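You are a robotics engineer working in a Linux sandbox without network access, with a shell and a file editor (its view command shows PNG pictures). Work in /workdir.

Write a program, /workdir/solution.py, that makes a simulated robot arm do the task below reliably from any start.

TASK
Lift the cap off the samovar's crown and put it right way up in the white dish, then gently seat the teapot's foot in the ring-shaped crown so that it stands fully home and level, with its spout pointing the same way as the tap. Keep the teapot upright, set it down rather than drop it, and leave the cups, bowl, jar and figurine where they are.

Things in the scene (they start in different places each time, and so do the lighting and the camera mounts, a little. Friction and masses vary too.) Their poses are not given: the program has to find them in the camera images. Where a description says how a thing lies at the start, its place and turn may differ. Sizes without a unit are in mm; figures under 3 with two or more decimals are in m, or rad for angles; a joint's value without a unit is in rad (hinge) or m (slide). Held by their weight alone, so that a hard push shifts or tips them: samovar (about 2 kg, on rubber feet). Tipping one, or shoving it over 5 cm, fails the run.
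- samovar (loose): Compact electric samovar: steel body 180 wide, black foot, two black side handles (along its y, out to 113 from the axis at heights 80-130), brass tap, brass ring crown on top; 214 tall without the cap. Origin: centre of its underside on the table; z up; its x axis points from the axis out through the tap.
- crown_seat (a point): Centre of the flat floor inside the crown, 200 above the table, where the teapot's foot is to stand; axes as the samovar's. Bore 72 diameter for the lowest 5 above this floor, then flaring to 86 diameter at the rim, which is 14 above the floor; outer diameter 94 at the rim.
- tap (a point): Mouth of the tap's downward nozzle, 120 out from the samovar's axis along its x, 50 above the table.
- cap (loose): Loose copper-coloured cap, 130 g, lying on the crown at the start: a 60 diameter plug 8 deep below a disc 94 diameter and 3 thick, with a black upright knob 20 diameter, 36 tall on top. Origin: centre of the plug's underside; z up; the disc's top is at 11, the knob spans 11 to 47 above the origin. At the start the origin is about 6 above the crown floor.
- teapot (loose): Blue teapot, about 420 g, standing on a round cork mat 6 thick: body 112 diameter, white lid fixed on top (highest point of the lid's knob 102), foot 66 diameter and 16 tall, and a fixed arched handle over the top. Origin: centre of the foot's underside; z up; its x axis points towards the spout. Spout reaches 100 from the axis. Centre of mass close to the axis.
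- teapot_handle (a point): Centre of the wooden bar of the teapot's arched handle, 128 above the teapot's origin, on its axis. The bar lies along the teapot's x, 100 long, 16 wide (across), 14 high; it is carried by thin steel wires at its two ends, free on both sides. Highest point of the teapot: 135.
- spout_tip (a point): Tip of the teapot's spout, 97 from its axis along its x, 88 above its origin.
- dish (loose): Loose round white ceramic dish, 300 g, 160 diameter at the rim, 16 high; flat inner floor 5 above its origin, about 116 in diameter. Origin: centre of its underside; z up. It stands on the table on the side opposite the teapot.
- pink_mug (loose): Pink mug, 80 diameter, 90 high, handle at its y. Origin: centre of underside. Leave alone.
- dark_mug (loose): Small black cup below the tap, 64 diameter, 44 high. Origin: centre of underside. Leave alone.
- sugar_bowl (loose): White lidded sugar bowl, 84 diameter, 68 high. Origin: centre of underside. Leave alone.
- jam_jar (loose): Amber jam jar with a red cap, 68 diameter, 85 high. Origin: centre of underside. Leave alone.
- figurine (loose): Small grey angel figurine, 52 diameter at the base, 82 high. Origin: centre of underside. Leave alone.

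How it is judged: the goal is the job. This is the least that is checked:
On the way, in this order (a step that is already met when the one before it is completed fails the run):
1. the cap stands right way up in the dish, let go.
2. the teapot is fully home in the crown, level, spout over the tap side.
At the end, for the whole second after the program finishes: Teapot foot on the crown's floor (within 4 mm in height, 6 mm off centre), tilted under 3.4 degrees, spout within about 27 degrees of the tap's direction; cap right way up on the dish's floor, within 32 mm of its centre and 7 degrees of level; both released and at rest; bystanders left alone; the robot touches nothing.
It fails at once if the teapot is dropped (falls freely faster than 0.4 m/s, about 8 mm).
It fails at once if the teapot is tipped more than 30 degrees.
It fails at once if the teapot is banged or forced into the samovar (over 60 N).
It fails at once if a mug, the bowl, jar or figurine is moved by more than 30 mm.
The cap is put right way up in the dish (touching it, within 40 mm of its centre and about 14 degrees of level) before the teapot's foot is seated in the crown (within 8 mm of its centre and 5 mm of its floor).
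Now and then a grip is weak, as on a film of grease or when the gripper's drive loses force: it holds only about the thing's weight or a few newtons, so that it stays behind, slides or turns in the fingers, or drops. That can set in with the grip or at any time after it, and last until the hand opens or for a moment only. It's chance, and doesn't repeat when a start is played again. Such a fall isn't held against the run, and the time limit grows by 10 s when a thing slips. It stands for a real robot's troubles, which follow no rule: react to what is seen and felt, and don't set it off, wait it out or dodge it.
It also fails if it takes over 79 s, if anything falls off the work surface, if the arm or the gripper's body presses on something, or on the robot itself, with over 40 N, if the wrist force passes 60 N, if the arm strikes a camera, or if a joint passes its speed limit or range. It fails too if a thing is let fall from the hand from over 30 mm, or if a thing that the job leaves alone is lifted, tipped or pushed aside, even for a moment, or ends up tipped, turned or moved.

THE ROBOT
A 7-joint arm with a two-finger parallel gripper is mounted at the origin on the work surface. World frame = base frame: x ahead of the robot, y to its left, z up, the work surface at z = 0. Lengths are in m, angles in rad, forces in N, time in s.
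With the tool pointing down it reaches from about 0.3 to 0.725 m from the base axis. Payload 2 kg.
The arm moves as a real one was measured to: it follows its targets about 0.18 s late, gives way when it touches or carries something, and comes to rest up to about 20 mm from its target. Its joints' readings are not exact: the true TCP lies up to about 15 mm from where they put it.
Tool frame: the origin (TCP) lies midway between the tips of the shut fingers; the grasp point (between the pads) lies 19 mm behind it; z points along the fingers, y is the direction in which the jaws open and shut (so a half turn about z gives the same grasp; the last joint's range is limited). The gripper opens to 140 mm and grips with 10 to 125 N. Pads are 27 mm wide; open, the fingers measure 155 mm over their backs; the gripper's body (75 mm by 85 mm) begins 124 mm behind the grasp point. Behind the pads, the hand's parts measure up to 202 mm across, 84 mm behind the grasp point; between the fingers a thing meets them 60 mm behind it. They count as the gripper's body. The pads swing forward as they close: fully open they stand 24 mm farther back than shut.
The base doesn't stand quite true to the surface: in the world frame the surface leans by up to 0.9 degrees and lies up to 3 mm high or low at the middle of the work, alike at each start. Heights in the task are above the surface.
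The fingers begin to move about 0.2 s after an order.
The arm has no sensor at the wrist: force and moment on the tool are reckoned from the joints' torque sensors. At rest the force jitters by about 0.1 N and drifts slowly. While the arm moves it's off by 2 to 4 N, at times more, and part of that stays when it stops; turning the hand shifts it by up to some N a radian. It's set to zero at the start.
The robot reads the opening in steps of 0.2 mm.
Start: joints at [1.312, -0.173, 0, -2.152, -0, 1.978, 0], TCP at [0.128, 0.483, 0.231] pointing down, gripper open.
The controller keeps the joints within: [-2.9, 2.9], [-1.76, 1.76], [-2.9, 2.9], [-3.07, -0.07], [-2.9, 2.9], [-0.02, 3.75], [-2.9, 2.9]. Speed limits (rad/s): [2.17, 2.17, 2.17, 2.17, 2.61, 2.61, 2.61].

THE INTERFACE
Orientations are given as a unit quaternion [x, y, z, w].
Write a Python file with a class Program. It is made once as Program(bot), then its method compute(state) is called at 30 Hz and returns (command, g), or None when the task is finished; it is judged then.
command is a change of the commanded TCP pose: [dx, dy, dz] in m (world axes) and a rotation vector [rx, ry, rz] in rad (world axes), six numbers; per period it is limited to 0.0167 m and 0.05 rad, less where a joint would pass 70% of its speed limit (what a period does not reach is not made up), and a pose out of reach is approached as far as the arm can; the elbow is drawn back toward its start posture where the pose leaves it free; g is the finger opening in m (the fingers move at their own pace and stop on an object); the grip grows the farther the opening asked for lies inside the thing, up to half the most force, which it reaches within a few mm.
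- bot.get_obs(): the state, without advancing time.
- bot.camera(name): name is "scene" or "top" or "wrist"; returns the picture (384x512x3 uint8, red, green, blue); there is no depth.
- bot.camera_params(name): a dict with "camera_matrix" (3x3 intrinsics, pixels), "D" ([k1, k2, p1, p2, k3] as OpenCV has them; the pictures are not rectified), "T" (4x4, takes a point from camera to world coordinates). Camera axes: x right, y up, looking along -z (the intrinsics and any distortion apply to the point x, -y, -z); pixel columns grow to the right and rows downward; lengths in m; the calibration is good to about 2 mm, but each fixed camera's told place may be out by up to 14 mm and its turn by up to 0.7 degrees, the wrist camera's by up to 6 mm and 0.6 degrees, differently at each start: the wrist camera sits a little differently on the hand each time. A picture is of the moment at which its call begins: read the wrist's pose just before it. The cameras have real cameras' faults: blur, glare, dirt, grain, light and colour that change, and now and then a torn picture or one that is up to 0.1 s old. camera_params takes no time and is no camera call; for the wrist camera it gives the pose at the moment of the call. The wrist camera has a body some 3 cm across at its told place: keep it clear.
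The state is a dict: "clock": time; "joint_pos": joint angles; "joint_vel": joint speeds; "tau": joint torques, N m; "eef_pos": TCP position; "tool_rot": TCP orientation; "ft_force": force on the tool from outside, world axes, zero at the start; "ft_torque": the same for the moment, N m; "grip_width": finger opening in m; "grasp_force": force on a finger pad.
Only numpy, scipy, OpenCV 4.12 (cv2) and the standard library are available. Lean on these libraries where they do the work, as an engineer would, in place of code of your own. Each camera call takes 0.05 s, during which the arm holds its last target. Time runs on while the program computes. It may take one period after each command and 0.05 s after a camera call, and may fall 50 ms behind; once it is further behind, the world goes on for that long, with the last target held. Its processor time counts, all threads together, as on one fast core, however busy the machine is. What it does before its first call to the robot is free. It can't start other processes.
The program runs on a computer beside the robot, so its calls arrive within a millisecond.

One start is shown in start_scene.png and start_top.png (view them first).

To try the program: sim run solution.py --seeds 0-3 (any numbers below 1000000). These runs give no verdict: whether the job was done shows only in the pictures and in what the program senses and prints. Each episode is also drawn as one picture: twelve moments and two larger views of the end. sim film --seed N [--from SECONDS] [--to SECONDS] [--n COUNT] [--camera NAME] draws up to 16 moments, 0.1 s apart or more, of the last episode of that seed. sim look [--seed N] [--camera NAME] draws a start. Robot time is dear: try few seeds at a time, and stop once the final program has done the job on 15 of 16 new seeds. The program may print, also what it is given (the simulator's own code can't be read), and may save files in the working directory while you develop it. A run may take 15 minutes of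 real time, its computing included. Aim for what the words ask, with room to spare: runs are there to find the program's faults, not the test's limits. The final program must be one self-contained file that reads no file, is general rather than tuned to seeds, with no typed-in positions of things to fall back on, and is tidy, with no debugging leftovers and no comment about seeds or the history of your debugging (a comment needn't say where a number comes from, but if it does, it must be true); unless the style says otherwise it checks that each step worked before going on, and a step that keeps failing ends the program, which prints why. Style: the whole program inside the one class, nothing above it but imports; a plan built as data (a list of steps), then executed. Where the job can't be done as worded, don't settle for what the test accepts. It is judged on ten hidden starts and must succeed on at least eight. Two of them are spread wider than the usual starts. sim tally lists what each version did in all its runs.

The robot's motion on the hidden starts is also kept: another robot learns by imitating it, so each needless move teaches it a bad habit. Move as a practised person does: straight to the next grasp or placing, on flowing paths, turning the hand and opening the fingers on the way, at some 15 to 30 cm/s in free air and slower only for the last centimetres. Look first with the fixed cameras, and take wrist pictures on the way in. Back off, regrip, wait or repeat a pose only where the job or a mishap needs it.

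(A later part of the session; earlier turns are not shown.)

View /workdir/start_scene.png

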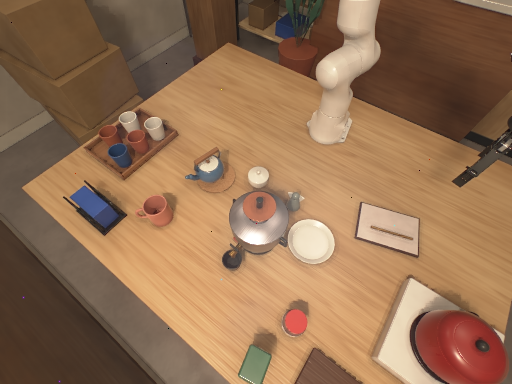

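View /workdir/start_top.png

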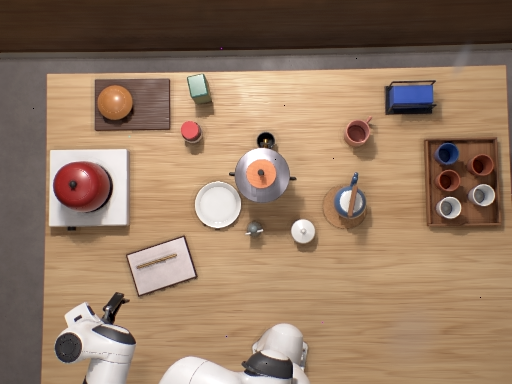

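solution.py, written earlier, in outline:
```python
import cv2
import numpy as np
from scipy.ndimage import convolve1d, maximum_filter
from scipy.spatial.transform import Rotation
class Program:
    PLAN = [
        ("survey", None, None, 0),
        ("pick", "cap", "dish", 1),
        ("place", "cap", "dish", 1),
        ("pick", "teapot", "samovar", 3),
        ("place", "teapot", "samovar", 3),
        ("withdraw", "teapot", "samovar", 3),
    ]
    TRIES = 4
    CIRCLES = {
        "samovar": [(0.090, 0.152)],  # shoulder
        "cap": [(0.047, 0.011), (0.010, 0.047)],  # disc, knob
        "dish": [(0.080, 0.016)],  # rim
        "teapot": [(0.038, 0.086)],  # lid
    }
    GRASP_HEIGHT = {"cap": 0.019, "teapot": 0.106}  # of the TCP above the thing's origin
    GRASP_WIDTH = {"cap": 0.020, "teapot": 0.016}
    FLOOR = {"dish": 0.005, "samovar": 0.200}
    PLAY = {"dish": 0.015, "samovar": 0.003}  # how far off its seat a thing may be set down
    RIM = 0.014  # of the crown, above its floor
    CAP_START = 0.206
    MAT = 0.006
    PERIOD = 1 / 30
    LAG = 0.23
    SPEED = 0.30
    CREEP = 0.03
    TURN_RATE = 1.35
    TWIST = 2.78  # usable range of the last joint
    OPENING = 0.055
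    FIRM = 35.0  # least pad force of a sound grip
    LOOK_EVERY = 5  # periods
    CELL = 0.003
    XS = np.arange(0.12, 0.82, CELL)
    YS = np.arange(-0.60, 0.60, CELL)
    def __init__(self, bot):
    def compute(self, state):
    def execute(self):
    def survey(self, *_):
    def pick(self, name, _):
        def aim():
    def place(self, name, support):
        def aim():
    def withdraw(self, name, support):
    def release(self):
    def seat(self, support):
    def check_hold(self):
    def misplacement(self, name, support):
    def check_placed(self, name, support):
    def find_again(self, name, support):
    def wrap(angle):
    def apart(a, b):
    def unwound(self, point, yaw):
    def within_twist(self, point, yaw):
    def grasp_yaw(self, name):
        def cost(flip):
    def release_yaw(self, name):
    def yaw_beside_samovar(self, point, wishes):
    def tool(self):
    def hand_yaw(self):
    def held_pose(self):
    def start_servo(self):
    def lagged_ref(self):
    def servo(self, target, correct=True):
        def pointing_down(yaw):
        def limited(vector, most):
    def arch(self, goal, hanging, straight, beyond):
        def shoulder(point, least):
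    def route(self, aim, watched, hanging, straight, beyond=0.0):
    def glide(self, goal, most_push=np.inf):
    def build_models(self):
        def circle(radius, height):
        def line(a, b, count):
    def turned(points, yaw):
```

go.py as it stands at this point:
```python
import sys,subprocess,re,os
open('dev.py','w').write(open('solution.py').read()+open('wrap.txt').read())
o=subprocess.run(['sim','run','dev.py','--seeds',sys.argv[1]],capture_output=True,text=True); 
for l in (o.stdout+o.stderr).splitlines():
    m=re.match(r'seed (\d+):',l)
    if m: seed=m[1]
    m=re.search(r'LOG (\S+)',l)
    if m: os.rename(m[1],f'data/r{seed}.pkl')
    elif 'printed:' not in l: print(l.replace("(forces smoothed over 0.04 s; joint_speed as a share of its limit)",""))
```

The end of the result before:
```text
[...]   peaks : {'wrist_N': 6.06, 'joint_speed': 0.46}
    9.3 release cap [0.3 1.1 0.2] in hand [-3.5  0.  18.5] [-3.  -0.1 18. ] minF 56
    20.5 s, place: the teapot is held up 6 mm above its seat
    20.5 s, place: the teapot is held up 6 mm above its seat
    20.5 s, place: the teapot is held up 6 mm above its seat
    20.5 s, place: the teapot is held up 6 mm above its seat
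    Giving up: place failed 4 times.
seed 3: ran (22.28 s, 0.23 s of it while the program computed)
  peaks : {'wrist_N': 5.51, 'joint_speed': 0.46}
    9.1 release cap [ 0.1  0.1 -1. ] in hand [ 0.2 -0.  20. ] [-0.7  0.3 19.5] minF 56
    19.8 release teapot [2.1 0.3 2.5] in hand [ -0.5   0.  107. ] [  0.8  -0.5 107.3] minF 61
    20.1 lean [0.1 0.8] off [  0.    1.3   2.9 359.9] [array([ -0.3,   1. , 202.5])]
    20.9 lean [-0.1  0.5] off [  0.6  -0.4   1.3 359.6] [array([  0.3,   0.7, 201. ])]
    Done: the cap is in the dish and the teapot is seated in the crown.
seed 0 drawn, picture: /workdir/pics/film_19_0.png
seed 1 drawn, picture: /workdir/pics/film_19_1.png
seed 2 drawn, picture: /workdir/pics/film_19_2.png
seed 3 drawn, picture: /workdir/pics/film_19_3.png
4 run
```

```bash
cd /workdir; python3 an.py 2 f 0 5.3;python3 an.py 2 lf 13.3 15.5 4; python3 an.py 2 lfp 18 21 2; python3 an.py 0 f 3 5;  python3 an.py 0 lf 18.3 21.5 3
```

View /workdir/pics/film_19_2.png

```text
 0.28 pads     [   4.5   -1.5   -0.7    0.5] m 0.94 n  84 tool [-498.7    4.7  231.9] 
 2.50 cap      [ 606.7  -12.7  205.6    3.0] m 0.83 n  46 tool [ -49.6  255.1  100.9] 
 2.50 samovar  [ 609.0  -12.8    2.3    3.0] m 0.82 n  74 tool [ -52.3  259.5  304.2] 
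 2.72 cap      [ 606.1  -12.6  209.4    3.0] m 0.89 n  91 tool [ -29.5  194.7  100.9] 
 2.72 samovar  [ 609.7  -12.6    1.2    3.0] m 0.79 n  92 tool [ -28.4  196.9  309.1] 
 2.93 cap      [ 608.9  -19.1  212.4    3.0] m 0.58 n  84 tool [ -16.2  147.3   94.3] 
 2.93 samovar  [ 610.0  -11.8    2.3    3.0] m 0.66 n  69 tool [  -9.4  143.0  304.3] 
 3.15 cap      [ 606.1  -11.7  208.8    3.0] m 0.86 n  65 tool [  -3.4   88.4   96.5] 
 3.15 samovar  [ 607.4  -11.7    1.7    3.0] m 0.84 n  72 tool [  -3.7   89.2  303.6] 
 3.37 cap      [ 606.6  -11.2  205.4    3.0] m 0.89 n  68 tool [  -1.1   41.7   92.9] 
 3.37 samovar  [ 607.3  -11.3    1.1    3.0] m 0.85 n  79 tool [  -2.2   41.8  297.3] 
 3.58 cap      [ 606.0  -10.4  205.9    3.0] m 0.94 n  74 tool [   1.7   10.6   72.8] 
 3.58 samovar  [ 607.3  -10.5    1.5    3.0] m 0.90 n  72 tool [   3.9   11.3  277.2] 
 3.80 cap      [ 605.9   -9.9  206.7    3.0] m 0.94 n  68 tool [  -0.6   -1.5   50.2] 
 3.80 samovar  [ 607.3   -9.9    1.9    3.0] m 0.89 n  68 tool [   4.2   -1.5  255.0] 
 4.02 cap      [ 606.0   -9.6  206.8    3.0] m 0.94 n  69 tool [  -3.7   -3.4   36.5] 
 4.02 samovar  [ 607.3   -9.6    1.7    3.0] m 0.89 n  67 tool [   1.5   -3.8  241.6] 
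 4.23 cap      [ 605.9   -9.4  207.0    3.0] m 0.94 n  67 tool [  -3.4   -3.2   26.9] 
 4.23 samovar  [ 607.3   -9.5    1.8    3.0] m 0.89 n  65 tool [   1.1   -2.9  232.1] 
 5.08 cap      [ 604.8   -9.1  208.6   45.1] m 0.87 n  58 tool [  -3.2    0.6   17.1] H
 5.08 dish     [ 530.4  325.7    0.6 -180.0] m 0.93 n  37 tool [ 181.4 -285.8  228.7] 
 5.30 cap      [ 604.2   -9.5  208.6   45.2] m 0.87 n  57 tool [  -3.2    0.6   17.1] H
 5.30 dish     [ 530.3  326.2   -0.2 -180.0] m 0.92 n  31 tool [ 182.7 -285.6  229.7] 
13.33 pick           [ 508.0 -220.8  128.6] err [   0.1    0.6   -0.8] tilt [  -1.1   -0.7] F [   0.4    0.0    0.7] g 55 55.0 0N q7 -2.79
13.47 pick           [ 508.0 -219.9  122.7] err [  -0.1    0.6    2.0] tilt [  -1.0   -0.7] F [  -1.2    0.3    0.4] g 55 55.0 0N q7 -2.79
13.65 pick           [ 508.0 -219.1  117.1] err [  -0.3    0.4    2.4] tilt [  -0.9   -0.6] F [   2.0    2.1    0.1] g 55 55.0 0N q7 -2.79
13.83 pick           [ 508.2 -218.7  113.7] err [  -0.4    0.3    2.0] tilt [  -0.9   -0.6] F [   1.8    0.6   -0.6] g 51 55.0 0N q7 -2.79
13.97 pick           [ 508.4 -218.5  112.8] err [  -0.3    0.2    1.5] tilt [  -0.9   -0.5] F [   1.3    1.0   -0.6] g 35 55.0 0N q7 -2.79
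14.10 pick           [ 508.7 -218.2  112.6] err [  -0.0    0.3    1.1] tilt [  -0.8   -0.5] F [   1.1    0.8   -0.5] g 19 47.6 0N q7 -2.79
14.23 pick           [ 509.0 -218.0  112.3] err [   0.2    0.3    0.8] tilt [  -0.7   -0.4] F [   1.5    1.2   -0.5] g 3 31.7 0N q7 -2.79
14.37 pick           [ 509.3 -218.1  112.0] err [   0.4    0.2    0.5] tilt [  -0.7   -0.4] F [  -0.1    0.6    0.7] g 0 15.9 4N q7 -2.79
14.50 place          [ 510.0 -217.9  112.2] err [   1.2    0.4    0.7] tilt [  -0.5   -0.3] F [  -0.6    1.4    5.4] g 0 13.8 62N q7 -2.79
14.68 place          [ 510.0 -218.0  112.3] err [   1.2    0.3    0.4] tilt [  -0.5   -0.2] F [  -0.0    1.8    4.3] g 0 13.8 62N q7 -2.79
14.87 place          [ 510.0 -218.1  112.4] err [   1.2    0.2   -3.4] tilt [  -0.4   -0.1] F [   0.5    1.3   -0.2] g 0 13.8 62N q7 -2.79
15.05 place          [ 510.2 -217.6  115.4] err [   1.3    0.6  -13.7] tilt [  -0.4   -0.0] F [  -0.2    2.6   -5.9] g 0 13.8 61N q7 -2.79
15.23 place          [ 510.9 -214.8  137.7] err [   1.7    2.7  -19.1] tilt [  -0.4    0.4] F [   2.2   -0.1   -6.0] g 0 13.8 61N q7 -2.79
15.37 place          [ 512.6 -212.8  166.7] err [   2.4    2.4  -21.8] tilt [  -0.1    0.8] F [   1.2    1.0   -5.2] g 0 13.8 61N q7 -2.78
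13.50 teapot   [ 508.8 -218.3    5.6  146.9] m 0.88 n  62 tool [  -0.1    3.9  116.0] 
13.72 teapot   [ 508.9 -218.2    5.8  146.9] m 0.83 n  62 tool [  -0.5    3.2  109.7] 
14.53 teapot   [ 510.0 -217.7    8.2  136.3] m 0.80 n  50 tool [  -0.1    1.2  104.0] H
14.75 teapot   [ 510.0 -217.8    8.2  136.5] m 0.83 n  52 tool [  -0.2    0.9  104.1] H
14.97 teapot   [ 510.2 -217.9    9.4  136.0] m 0.84 n  52 tool [  -0.3    0.9  103.3] H
15.18 teapot   [ 510.7 -215.3   25.3  135.6] m 0.84 n  51 tool [  -0.6    0.5  103.8] H
15.40 teapot   [ 513.0 -211.8   70.4  134.0] m 0.87 n  46 tool [  -0.7   -0.8  103.7] H
18.05 place          [ 600.5  -16.9  346.1] err [  -5.3   -3.0   -0.2] tilt [  -0.5    0.5] F [  -1.9   -1.7   -3.1] g 0 13.8 61N q7 -0.16
18.12 place          [ 601.8  -15.8  342.5] err [  -5.4   -3.1    1.3] tilt [  -0.7    0.5] F [  -2.3   -0.0   -3.9] g 0 13.8 61N q7 -0.14
18.18 place          [ 603.5  -15.8  339.3] err [  -4.7   -3.1    3.5] tilt [  -0.7    0.5] F [  -2.0   -0.4   -2.4] g 0 13.8 61N q7 -0.13
18.25 place          [ 605.7  -16.2  336.2] err [  -2.9   -3.3    3.2] tilt [  -0.7    0.5] F [  -2.3   -0.6   -1.9] g 0 13.8 61N q7 -0.12
18.32 place          [ 608.1  -16.4  333.1] err [  -1.0   -3.2    3.9] tilt [  -0.7    0.5] F [  -2.8   -0.5   -3.2] g 0 13.8 61N q7 -0.11
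18.43 place          [ 611.0  -16.5  328.4] err [   1.2   -3.0    5.3] tilt [  -0.7    0.5] F [  -2.7   -1.4   -3.1] g 0 13.8 61N q7 -0.10
18.50 place          [ 611.8  -16.5  326.8] err [   1.9   -3.0    3.7] tilt [  -0.7    0.5] F [  -2.5   -0.9   -4.0] g 0 13.8 61N q7 -0.10
18.57 place          [ 612.2  -16.4  325.9] err [   2.3   -2.9    2.8] tilt [  -0.7    0.5] F [  -2.3   -0.9   -4.2] g 0 13.8 61N q7 -0.10
18.63 place          [ 612.4  -16.1  325.1] err [   2.6   -2.6    3.1] tilt [  -0.7    0.5] F [  -2.8   -1.5   -4.2] g 0 13.8 61N q7 -0.09
18.70 place          [ 612.6  -15.7  324.3] err [   2.8   -2.2    3.0] tilt [  -0.7    0.5] F [  -2.1   -2.3   -3.2] g 0 13.8 61N q7 -0.09
18.77 place          [ 612.7  -15.1  323.5] err [   2.9   -1.6    2.2] tilt [  -0.7    0.5] F [  -2.3   -1.2   -4.1] g 0 13.8 61N q7 -0.09
18.83 place          [ 612.8  -14.5  322.8] err [   2.9   -1.0    1.4] tilt [  -0.7    0.5] F [  -2.0   -1.0   -3.0] g 0 13.8 61N q7 -0.09
18.90 place          [ 612.8  -13.9  322.0] err [   3.0   -0.4    0.6] tilt [  -0.7    0.5] F [  -2.0   -0.7   -3.6] g 0 13.8 61N q7 -0.08
18.97 place          [ 612.9  -13.4  321.2] err [   3.0    0.1   -0.2] tilt [  -0.7    0.5] F [  -2.2   -0.3   -3.7] g 0 13.8 61N q7 -0.08
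19.03 place          [ 612.9  -13.1  320.5] err [   3.0    0.4   -0.8] tilt [  -0.7    0.4] F [  -2.6   -1.0   -3.9] g 0 13.8 61N q7 -0.08
19.10 place          [ 612.9  -12.9  320.0] err [   3.0    0.6   -1.4] tilt [  -0.7    0.4] F [  -3.1   -0.8   -4.0] g 0 13.8 61N q7 -0.08
19.17 place          [ 612.8  -12.8  319.6] err [   3.0    0.6   -1.8] tilt [  -0.8    0.4] F [  -2.8   -0.6   -4.2] g 0 13.8 61N q7 -0.08
19.23 place          [ 612.8  -12.9  319.3] err [   2.9    0.6   -2.1] tilt [  -0.8    0.4] F [  -2.1   -0.7   -4.2] g 0 13.8 61N q7 -0.08
19.30 place          [ 612.6  -12.9  319.2] err [   2.8    0.6   -2.1] tilt [  -0.8    0.4] F [  -1.9   -0.5   -3.8] g 0 13.8 61N q7 -0.08
19.37 place          [ 612.3  -13.0  319.4] err [   2.5    0.5   -2.0] tilt [  -0.8    0.4] F [  -1.6   -1.1   -4.1] g 0 13.8 61N q7 -0.08
19.48 place          [ 611.8  -13.0  319.2] err [   1.9    0.5   -2.1] tilt [  -0.7    0.4] F [  -0.9   -0.8   -4.6] g 0 13.8 61N q7 -0.08
19.55 place          [ 611.4  -13.0  318.3] err [   1.8    0.4   -0.7] tilt [  -0.6    0.4] F [  -2.4   -1.3   -4.3] g 0 13.8 61N q7 -0.08
19.62 place          [ 611.0  -12.9  316.9] err [   1.5    0.3    0.6] tilt [  -0.6    0.4] F [  -3.5   -1.0   -2.7] g 0 13.8 61N q7 -0.08
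19.73 place          [ 610.2  -12.9  313.8] err [   1.1    0.2   -0.2] tilt [  -0.6    0.4] F [  -1.5   -2.8   -3.8] g 0 13.8 61N q7 -0.08
19.80 place          [ 609.7  -12.9  311.8] err [   0.9    0.2    0.1] tilt [  -0.6    0.4] F [  -1.5   -1.2   -3.6] g 0 13.8 61N q7 -0.08
19.92 place          [ 609.1  -12.9  309.1] err [   0.6    0.2   -0.2] tilt [  -0.6    0.4] F [  -1.3   -0.8    0.4] g 0 13.8 62N q7 -0.08
19.98 place          [ 608.9  -12.8  309.1] err [   0.6    0.3    1.7] tilt [  -0.5    0.4] F [  -1.2   -0.8   -3.2] g 0 13.8 61N q7 -0.08
20.05 place          [ 608.7  -12.7  309.1] err [   0.5    0.3    3.7] tilt [  -0.4    0.3] F [  -1.6   -1.5   -2.8] g 0 13.8 61N q7 -0.08
20.17 place          [ 608.4  -12.7  308.9] err [   0.2    0.3    5.6] tilt [  -0.2    0.3] F [  -2.7   -1.7   -0.6] g 0 13.8 62N q7 -0.08
20.23 place          [ 608.2  -12.6  308.9] err [   0.1    0.4    7.6] tilt [  -0.1    0.3] F [  -2.4   -1.2   -0.5] g 0 13.8 62N q7 -0.08
20.35 place          [ 608.0  -12.6  308.7] err [   0.0    0.4    9.8] tilt [   0.0    0.3] F [  -2.8   -1.8    1.4] g 0 13.8 62N q7 -0.07
20.42 place          [ 607.8  -12.5  308.7] err [  -0.0    0.4   11.5] tilt [   0.1    0.3] F [  -2.9   -2.0    1.6] g 0 13.8 62N q7 -0.07
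20.48 place          [ 607.7  -12.5  308.6] err [   0.0    0.5   13.5] tilt [   0.2    0.3] F [  -2.3   -1.6    3.0] g 0 13.8 62N q7 -0.07
18.00 teapot   [ 600.4  -18.2  242.8    9.9] m 0.78 n  54 tool [   0.7    0.7  106.1] H
18.00 samovar  [ 608.5  -13.3   -1.1    3.0] m 0.87 n  54 tool [  10.1   -0.4  350.0] 
18.38 teapot   [ 610.2  -16.0  225.0    5.4] m 0.78 n  53 tool [   1.3    0.5  105.1] H
18.38 samovar  [ 608.4  -12.8   -1.7    3.0] m 0.87 n  59 tool [   2.2   -0.8  331.8] 
19.43 teapot   [ 612.1  -12.7  214.3    3.8] m 0.78 n  52 tool [   1.4    0.5  105.2] H
19.43 samovar  [ 608.3  -12.8   -1.3    3.0] m 0.87 n  62 tool [   0.3    2.0  320.8] 
19.65 teapot   [ 610.8  -12.6  211.1    3.7] m 0.78 n  52 tool [   1.2    0.5  105.0] H
19.65 samovar  [ 608.3  -12.7   -1.2    3.0] m 0.87 n  62 tool [   0.9    2.0  317.3] 
19.87 teapot   [ 609.4  -12.6  205.0    3.7] m 0.78 n  52 tool [   1.2    0.4  104.9] H
19.87 samovar  [ 608.3  -12.7   -2.0    3.0] m 0.88 n  64 tool [   2.4    1.9  312.0] 
20.08 teapot   [ 608.8  -12.4  204.6    3.8] m 0.78 n  52 tool [   0.8    0.3  104.4] H
20.08 samovar  [ 608.4  -12.6   -1.2    3.0] m 0.88 n  64 tool [   1.5    1.8  310.2] 
20.30 teapot   [ 608.3  -12.3  204.9    3.7] m 0.80 n  50 tool [   0.3    0.3  103.9] H
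20.30 samovar  [ 608.3  -12.6   -1.3    3.0] m 0.88 n  64 tool [   0.4    1.7  310.1] 
 3.03 cap      [ 550.3   62.8  205.9   -9.0] m 0.74 n  63 tool [   5.2   50.0   97.9] 
 3.03 samovar  [ 550.7   63.1    3.2   -9.0] m 0.57 n  77 tool [   5.5   49.3  300.6] 
 3.25 cap      [ 549.0   64.0  207.2   -9.0] m 0.88 n  79 tool [   2.8   14.2   79.0] 
 3.25 samovar  [ 550.2   63.5    2.1   -9.0] m 0.75 n  71 tool [   3.9   14.4  284.1] 
 3.47 cap      [ 548.3   64.6  207.9   -9.0] m 0.89 n  69 tool [  -1.6   -1.3   54.6] 
 3.47 samovar  [ 549.8   64.2    1.8   -9.0] m 0.78 n  70 tool [   1.8   -1.7  260.7] 
 3.68 cap      [ 548.0   64.9  206.3   -9.0] m 0.88 n  69 tool [  -4.0   -4.3   39.7] 
 3.68 samovar  [ 549.3   64.5    0.1   -9.0] m 0.79 n  68 tool [   0.6   -5.2  245.9] 
 3.90 cap      [ 548.0   65.2  208.1   -9.0] m 0.89 n  66 tool [  -2.4   -3.9   28.1] 
 3.90 samovar  [ 549.4   64.8    1.7   -9.0] m 0.76 n  65 tool [   2.4   -4.7  234.5] 
 4.78 cap      [ 548.9   64.1  207.6   44.6] m 0.81 n  56 tool [  -0.6    0.1   18.2] H
 5.00 cap      [ 548.9   64.1  207.4   44.6] m 0.80 n  57 tool [  -0.6    0.1   18.6] H
18.30 place          [ 530.7    7.1  359.1] err [  -4.3   -8.9   -0.4] tilt [   0.4   -1.0] F [   5.2  -12.8   -3.9] g 0 13.8 61N q7 0.62
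18.40 place          [ 534.2   19.9  357.0] err [  -5.3  -11.0   -0.1] tilt [   0.2   -1.0] F [   4.9  -10.8   -5.1] g 0 13.8 61N q7 0.54
18.55 place          [ 538.0   35.9  352.8] err [  -6.0   -9.3   -0.2] tilt [  -0.1   -1.0] F [   4.0   -8.5   -4.6] g 0 13.8 61N q7 0.43
18.65 place          [ 539.8   43.8  348.8] err [  -7.7  -11.1    2.0] tilt [  -0.4   -1.0] F [   4.2   -7.7   -4.1] g 0 13.8 61N q7 0.38
18.80 place          [ 544.2   50.9  341.8] err [  -5.3   -9.2    2.7] tilt [  -0.5   -1.0] F [   4.5   -7.7   -4.2] g 0 13.8 61N q7 0.32
18.90 place          [ 547.1   53.0  337.4] err [  -3.4   -8.6    4.8] tilt [  -0.5   -1.0] F [   6.8   -8.9   -4.8] g 0 13.8 61N q7 0.31
19.00 place          [ 549.7   53.7  333.7] err [  -1.0   -7.3    4.6] tilt [  -0.5   -1.0] F [   4.6   -8.9   -4.7] g 0 13.8 61N q7 0.30
19.10 place          [ 551.5   54.3  331.1] err [   0.6   -5.7    4.8] tilt [  -0.5   -1.0] F [   5.8   -7.7   -4.0] g 0 13.8 61N q7 0.29
19.20 place          [ 552.3   55.7  329.7] err [   1.4   -4.4    3.4] tilt [  -0.6   -0.9] F [   4.5   -6.8   -4.6] g 0 13.8 61N q7 0.29
19.35 place          [ 552.8   58.3  329.2] err [   1.8   -1.7    3.0] tilt [  -0.5   -0.9] F [   3.6   -8.4   -6.0] g 0 13.8 61N q7 0.29
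19.45 place          [ 553.1   59.5  328.8] err [   2.1   -0.3    3.4] tilt [  -0.4   -0.9] F [   4.7   -8.2   -5.0] g 0 13.8 61N q7 0.29
19.60 place          [ 553.8   60.1  325.1] err [   2.9    0.5    3.5] tilt [  -0.4   -0.8] F [   6.3   -6.2   -4.0] g 0 13.8 61N q7 0.28
19.75 place          [ 553.6   60.2  319.6] err [   2.9    0.4    1.5] tilt [  -0.5   -0.8] F [   5.1   -6.9   -3.3] g 0 13.8 61N q7 0.28
19.85 place          [ 553.4   60.2  316.0] err [   3.0    0.4    0.5] tilt [  -0.5   -0.8] F [   4.8   -7.7   -4.2] g 0 13.8 61N q7 0.28
20.00 place          [ 552.9   60.9  311.6] err [   2.6    1.1   -1.0] tilt [  -0.6   -0.7] F [   5.1   -6.4   -3.2] g 0 13.8 61N q7 0.28
20.10 place/release/ [ 553.2   61.1  311.2] err [   2.8    1.2    1.5] tilt [  -0.6   -0.7] F [   3.9   -5.8    1.3] g 55 13.8 62N q7 0.28
20.20 place/release/ [ 553.2   61.1  311.2] err [   2.8    1.2    3.0] tilt [  -0.5   -0.7] F [   4.3   -5.8   -0.9] g 55 13.8 61N q7 0.28
20.30 place/release/ [ 553.8   61.1  311.3] err [   3.3    1.3    3.1] tilt [  -0.5   -0.7] F [   4.9   -6.4    0.5] g 55 27.9 0N q7 0.28
20.45 withdraw/glide [ 555.3   61.3  312.7] err [   4.8    1.5    3.8] tilt [  -0.1   -0.7] F [   5.8   -8.1   -1.0] g 55 54.8 0N q7 0.28
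20.55 withdraw/glide [ 555.3   61.3  313.3] err [   4.9    1.5    4.3] tilt [  -0.0   -0.6] F [   6.7   -8.3   -1.4] g 55 55.0 0N q7 0.28
20.65 withdraw/glide [ 555.4   61.3  314.5] err [   4.9    1.5    4.9] tilt [   0.1   -0.6] F [   7.1   -7.8   -2.4] g 55 55.0 0N q7 0.28
20.75 withdraw/glide [ 555.8   61.4  318.4] err [   5.3    1.5    2.1] tilt [   0.5   -0.6] F [   4.9   -7.2   -1.0] g 55 55.0 0N q7 0.28
20.85 withdraw/glide [ 555.0   61.2  328.5] err [   4.5    1.4   -1.0] tilt [   0.8   -0.6] F [   5.5   -7.9   -2.2] g 55 55.0 0N q7 0.28
20.95 withdraw/glide [ 552.7   60.9  344.8] err [   2.3    1.1   -1.9] tilt [   0.9   -0.6] F [   6.0   -6.9   -1.8] g 55 55.0 0N q7 0.28
21.05 withdraw/glide [ 550.5   60.6  363.4] err [   0.1    0.8   -0.8] tilt [   1.0   -0.5] F [   3.7   -8.2   -1.4] g 55 55.0 0N q7 0.28
18.47 teapot   [ 536.4   27.4  248.5  335.2] m 0.79 n  53 tool [  -0.8   -1.8  106.9] H
18.47 samovar  [ 549.9   61.7    0.5   -9.0] m 0.73 n  54 tool [  -5.0  -42.3  354.3] 
18.68 teapot   [ 540.8   45.9  240.1  344.4] m 0.78 n  53 tool [   0.5   -2.2  107.2] H
18.68 samovar  [ 550.5   58.6    1.5   -9.0] m 0.75 n  52 tool [   7.2  -21.5  345.4] 
19.27 teapot   [ 552.8   56.9  221.6  349.4] m 0.77 n  55 tool [   0.9   -2.0  107.7] H
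19.27 samovar  [ 550.5   60.1    0.7   -9.0] m 0.72 n  59 tool [  -0.4   -8.7  328.5] 
19.48 teapot   [ 553.5   59.8  220.8  349.8] m 0.79 n  54 tool [   0.8   -1.8  107.6] H
19.48 samovar  [ 550.8   59.9    0.4   -9.0] m 0.77 n  60 tool [  -0.9   -5.0  328.0] 
19.70 teapot   [ 553.9   60.2  213.8  350.1] m 0.76 n  54 tool [   0.8   -1.8  107.7] H
19.70 samovar  [ 550.4   59.9    0.7   -9.0] m 0.74 n  62 tool [  -1.6   -4.2  320.8] 
19.92 teapot   [ 553.4   60.4  206.3  350.1] m 0.79 n  54 tool [   0.9   -1.7  107.6] H
19.92 samovar  [ 550.5   60.1    1.1   -9.0] m 0.79 n  64 tool [  -0.3   -4.1  312.8] 
20.33 teapot   [ 547.3   62.4  203.1  350.5] m 0.81 n  58 tool [  -6.8   -1.4  108.6] 
20.33 samovar  [ 550.1   60.2    0.8   -9.0] m 0.76 n  65 tool [  -2.8   -2.3  310.8] 
20.33 lean     [ 547.3   62.2  203.1  350.5] m 0.77 n  30 tool [  -6.7   -1.3  108.6] 
20.33 lean     [ 547.0   62.5  203.1  350.6] m 0.88 n  38 tool [  -7.0   -1.5  108.6] 
21.12 teapot   [ 547.9   60.6  202.1  350.2] m 0.85 n  79 tool [  -5.4   -0.9  172.5] 
21.12 samovar  [ 550.6   58.6    0.9   -9.0] m 0.76 n  63 tool [  -6.8   -0.5  373.7] 
21.12 lean     [ 547.9   60.5  202.1  350.2] m 0.82 n  46 tool [  -5.3   -0.8  172.5] 
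21.12 lean     [ 547.8   60.8  202.1  350.2] m 0.91 n  38 tool [  -5.5   -1.0  172.5]
```

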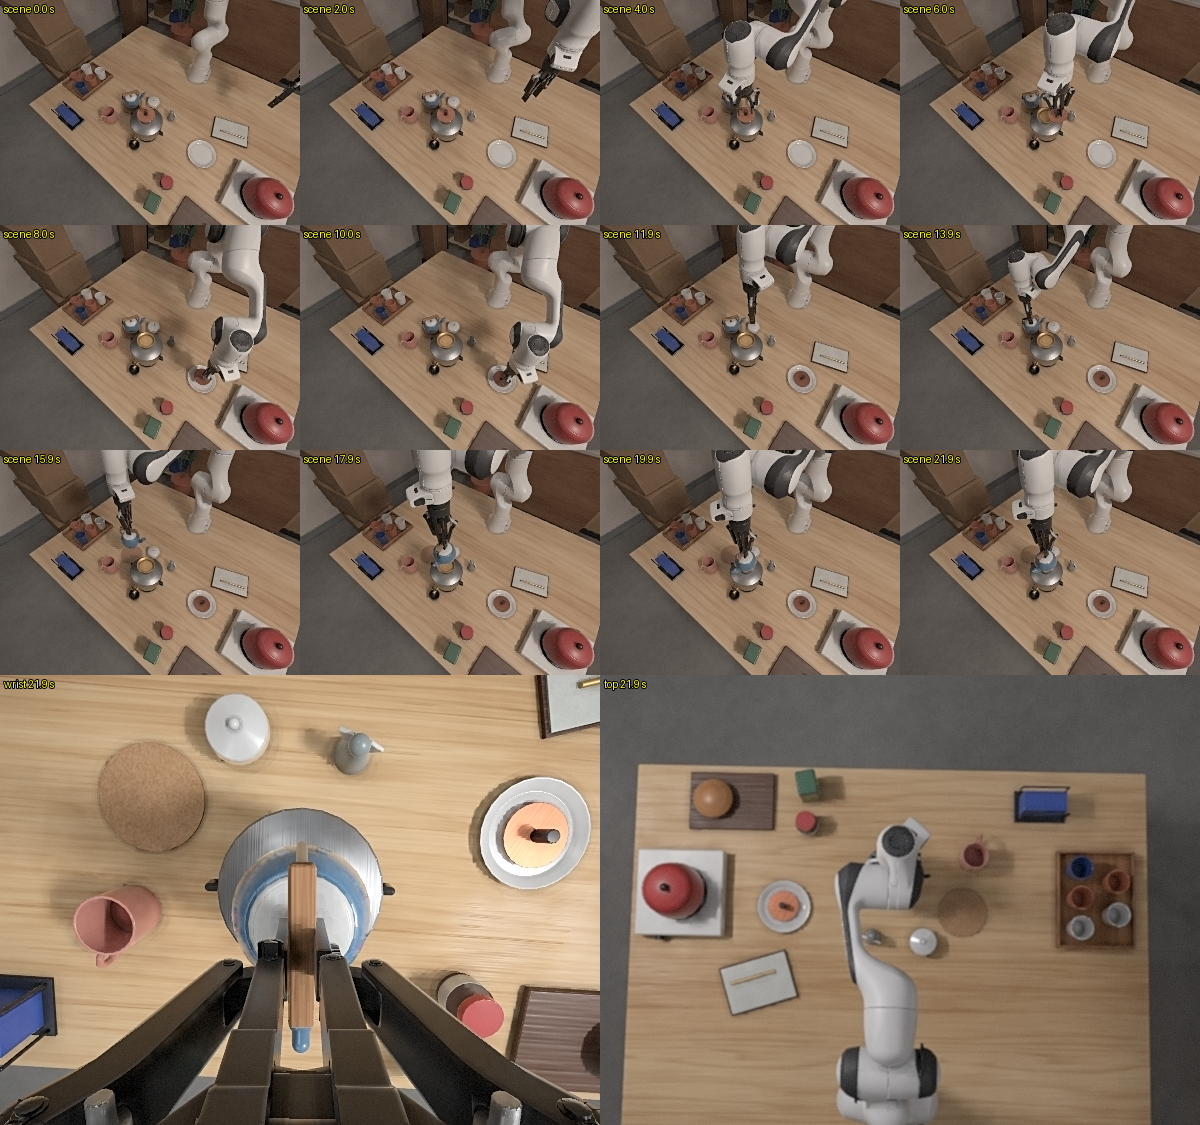

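```bash
cd /workdir; cat > t5.py <<'E'
import sys,pickle,cv2,numpy as np
from solution import Program
from scipy.spatial.transform import Rotation as R
np.set_printoptions(linewidth=220,formatter={'float':lambda x:'%6.1f'%x})
P=Program(None)
def view(p):
    rgb=cv2.GaussianBlur(cv2.imdecode(p['im'],1).astype(np.float32),(0,0),.8); v=dict(p,rgb=rgb/float(rgb.mean()+8)); v['image']=P.opponent(v['rgb']); v['field']=P.edge_field(v['image']); P.state=p['st']; return v
if __name__=='__main__':
 for seed in sys.argv[1:]:
  log,pics=pickle.load(open(f'data/r{seed}.pkl','rb')); F=np.array([e['st']['ft_force'] for e in log if e['step']=='pick']); print('seed',seed,F.min(0),F.max(0))
  k=0
  for p in pics:
   for n,ed,g,r,m in p['fits']:
    if n=='teapot' and np.linalg.norm(p['st']['eef_pos']-r[:3])<.19:
        k+=1
        if p['held'] and k%3: continue
        l=np.degrees(P.lean(view(p),r)); h=-R.from_quat(p['st']['tool_rot']).apply([0,0,57.3])[:2]
        print('%.2f'%p['st']['clock'],'lean',l,'hand',h,'rel',R.from_quat(p['st']['tool_rot']).inv().apply(np.r_[l-h,0])[:2],p['held'])
E
python3 t5.py 0 1 2 3
```

```text
seed 0 [ -11.8  -16.4   -3.9] [   4.4    2.9    4.3]
13.13 lean [   0.9   -0.9] hand [   0.8    0.2] rel [  -0.1   -1.1] None
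13.35 lean [  -0.4   -0.2] hand [   1.1    0.1] rel [   1.4   -0.5] None
13.57 lean [  -0.4    0.0] hand [   1.1    0.1] rel [   1.5   -0.3] None
13.78 lean [  -0.5    0.1] hand [   1.0    0.1] rel [   1.5   -0.2] None
14.00 lean [  -0.6    0.3] hand [   0.9    0.1] rel [   1.5   -0.1] None
14.78 lean [  -0.2   -0.2] hand [   0.6    0.1] rel [   0.8   -0.4] teapot
15.43 lean [   0.1   -1.1] hand [   0.5   -0.4] rel [   0.4   -0.7] teapot
16.08 lean [   0.2   -1.3] hand [  -0.3   -0.9] rel [  -0.3   -0.5] teapot
16.73 lean [  -0.0   -1.2] hand [  -0.2   -0.6] rel [   0.3   -0.5] teapot
17.38 lean [   0.3   -0.2] hand [  -0.2    0.1] rel [   0.3   -0.5] teapot
18.03 lean [   0.4   -0.2] hand [  -0.7    0.8] rel [   1.5   -0.1] teapot
18.68 lean [   0.6    0.9] hand [   0.4    1.0] rel [   0.1    0.1] teapot
19.70 lean [   0.9    0.8] hand [   0.4    0.8] rel [   0.4   -0.0] teapot
20.33 lean [  -0.4    0.3] hand [   0.3    0.7] rel [  -0.7    0.5] None
21.12 lean [  -0.1    0.4] hand [  -1.2    0.5] rel [   1.1   -0.0] None
seed 1 [  -4.1   -1.1   -3.8] [   4.3    5.9    4.7]
13.46 lean [  -1.4    0.3] hand [   1.0   -0.2] rel [   1.8   -1.7] None
13.68 lean [  -1.2    0.1] hand [   1.3   -0.3] rel [   1.8   -1.8] None
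13.89 lean [  -1.2   -0.0] hand [   1.2   -0.4] rel [   1.6   -1.8] None
14.11 lean [  -1.3    0.1] hand [   1.1   -0.2] rel [   1.6   -1.8] None
15.24 lean [  -0.5    1.1] hand [   0.3    0.9] rel [   0.6   -0.5] teapot
15.89 lean [  -1.0    1.0] hand [  -0.2    0.6] rel [   0.7   -0.4] teapot
16.54 lean [  -0.8    0.1] hand [  -0.6    0.9] rel [  -0.8   -0.2] teapot
17.19 lean [  -2.0    0.6] hand [  -0.5    0.8] rel [  -1.0   -1.1] teapot
17.84 lean [   0.9    1.3] hand [   0.6    0.6] rel [   0.5   -0.5] teapot
18.82 lean [   0.6    1.1] hand [   0.5    0.5] rel [   0.3   -0.5] teapot
19.56 lean [  -0.4    0.5] hand [   0.5    0.2] rel [  -0.7   -0.7] None
20.34 lean [   0.1    0.6] hand [  -0.9   -0.2] rel [   1.3   -0.3] None
seed 2 [  -2.8   -3.1   -4.2] [   2.4    2.8    3.0]
12.85 lean [  -0.5    0.8] hand [   0.7    0.6] rel [   0.9   -0.7] None
13.07 lean [  -0.2    1.2] hand [   1.1    0.7] rel [   1.2   -0.5] None
13.28 lean [  -0.1    1.1] hand [   1.1    0.7] rel [   1.1   -0.6] None
13.50 lean [  -0.7    1.6] hand [   1.0    0.6] rel [   1.9   -0.5] None
13.72 lean [  -0.0    1.2] hand [   0.9    0.6] rel [   1.1   -0.2] None
14.53 lean [   1.1    0.1] hand [   0.5    0.3] rel [  -0.5    0.3] teapot
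15.18 lean [   1.0   -0.4] hand [   0.4   -0.3] rel [  -0.5    0.4] teapot
15.83 lean [  -0.7   -0.4] hand [  -0.5   -1.2] rel [   0.8    0.2] teapot
16.48 lean [   0.4    0.8] hand [  -0.6   -1.1] rel [   2.1    0.7] teapot
17.13 lean [   0.4    1.6] hand [  -0.8   -1.0] rel [   2.7   -0.8] teapot
17.78 lean [   0.2   -0.2] hand [  -0.5   -0.6] rel [   0.9   -0.2] teapot
19.43 lean [  -0.2   -0.2] hand [   0.7   -0.4] rel [  -1.0   -0.3] teapot
20.08 lean [  -1.0   -0.2] hand [   0.3   -0.3] rel [  -1.3   -0.2] teapot
seed 3 [  -4.6   -4.4   -6.0] [   1.6    1.7    2.8]
12.48 lean [  -0.5    0.3] hand [   0.9    0.1] rel [   1.4    0.2] None
12.70 lean [   2.1   -0.3] hand [   1.1    0.1] rel [  -1.0   -0.3] None
12.92 lean [  -0.6    0.4] hand [   1.1    0.1] rel [   1.7    0.2] None
13.13 lean [  -0.3    0.3] hand [   1.0    0.0] rel [   1.3    0.1] None
13.35 lean [  -0.4    0.2] hand [   0.9    0.0] rel [   1.3    0.1] None
14.13 lean [   0.1    0.4] hand [   0.6    0.0] rel [   0.6    0.3] teapot
14.78 lean [  -0.2   -0.1] hand [   0.4   -0.4] rel [   0.6    0.2] teapot
15.43 lean [   0.3   -0.4] hand [  -0.3   -0.9] rel [  -0.7    0.3] teapot
16.08 lean [  -0.4   -0.6] hand [  -0.3   -0.7] rel [  -0.1    0.1] teapot
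16.73 lean [   0.2   -0.3] hand [  -0.3   -0.6] rel [  -0.2   -0.5] teapot
17.38 lean [   0.7    0.1] hand [  -0.3   -0.3] rel [   0.4   -0.9] teapot
18.03 lean [  -0.2    0.1] hand [   0.5    0.1] rel [  -0.6    0.0] teapot
19.22 lean [   1.9    0.3] hand [   0.4    0.3] rel [   1.5   -0.0] teapot
20.10 lean [   0.1    0.8] hand [   0.1    0.3] rel [  -0.0   -0.5] None
20.88 lean [  -0.1    0.5] hand [  -1.1    0.3] rel [   1.0   -0.2] None
```

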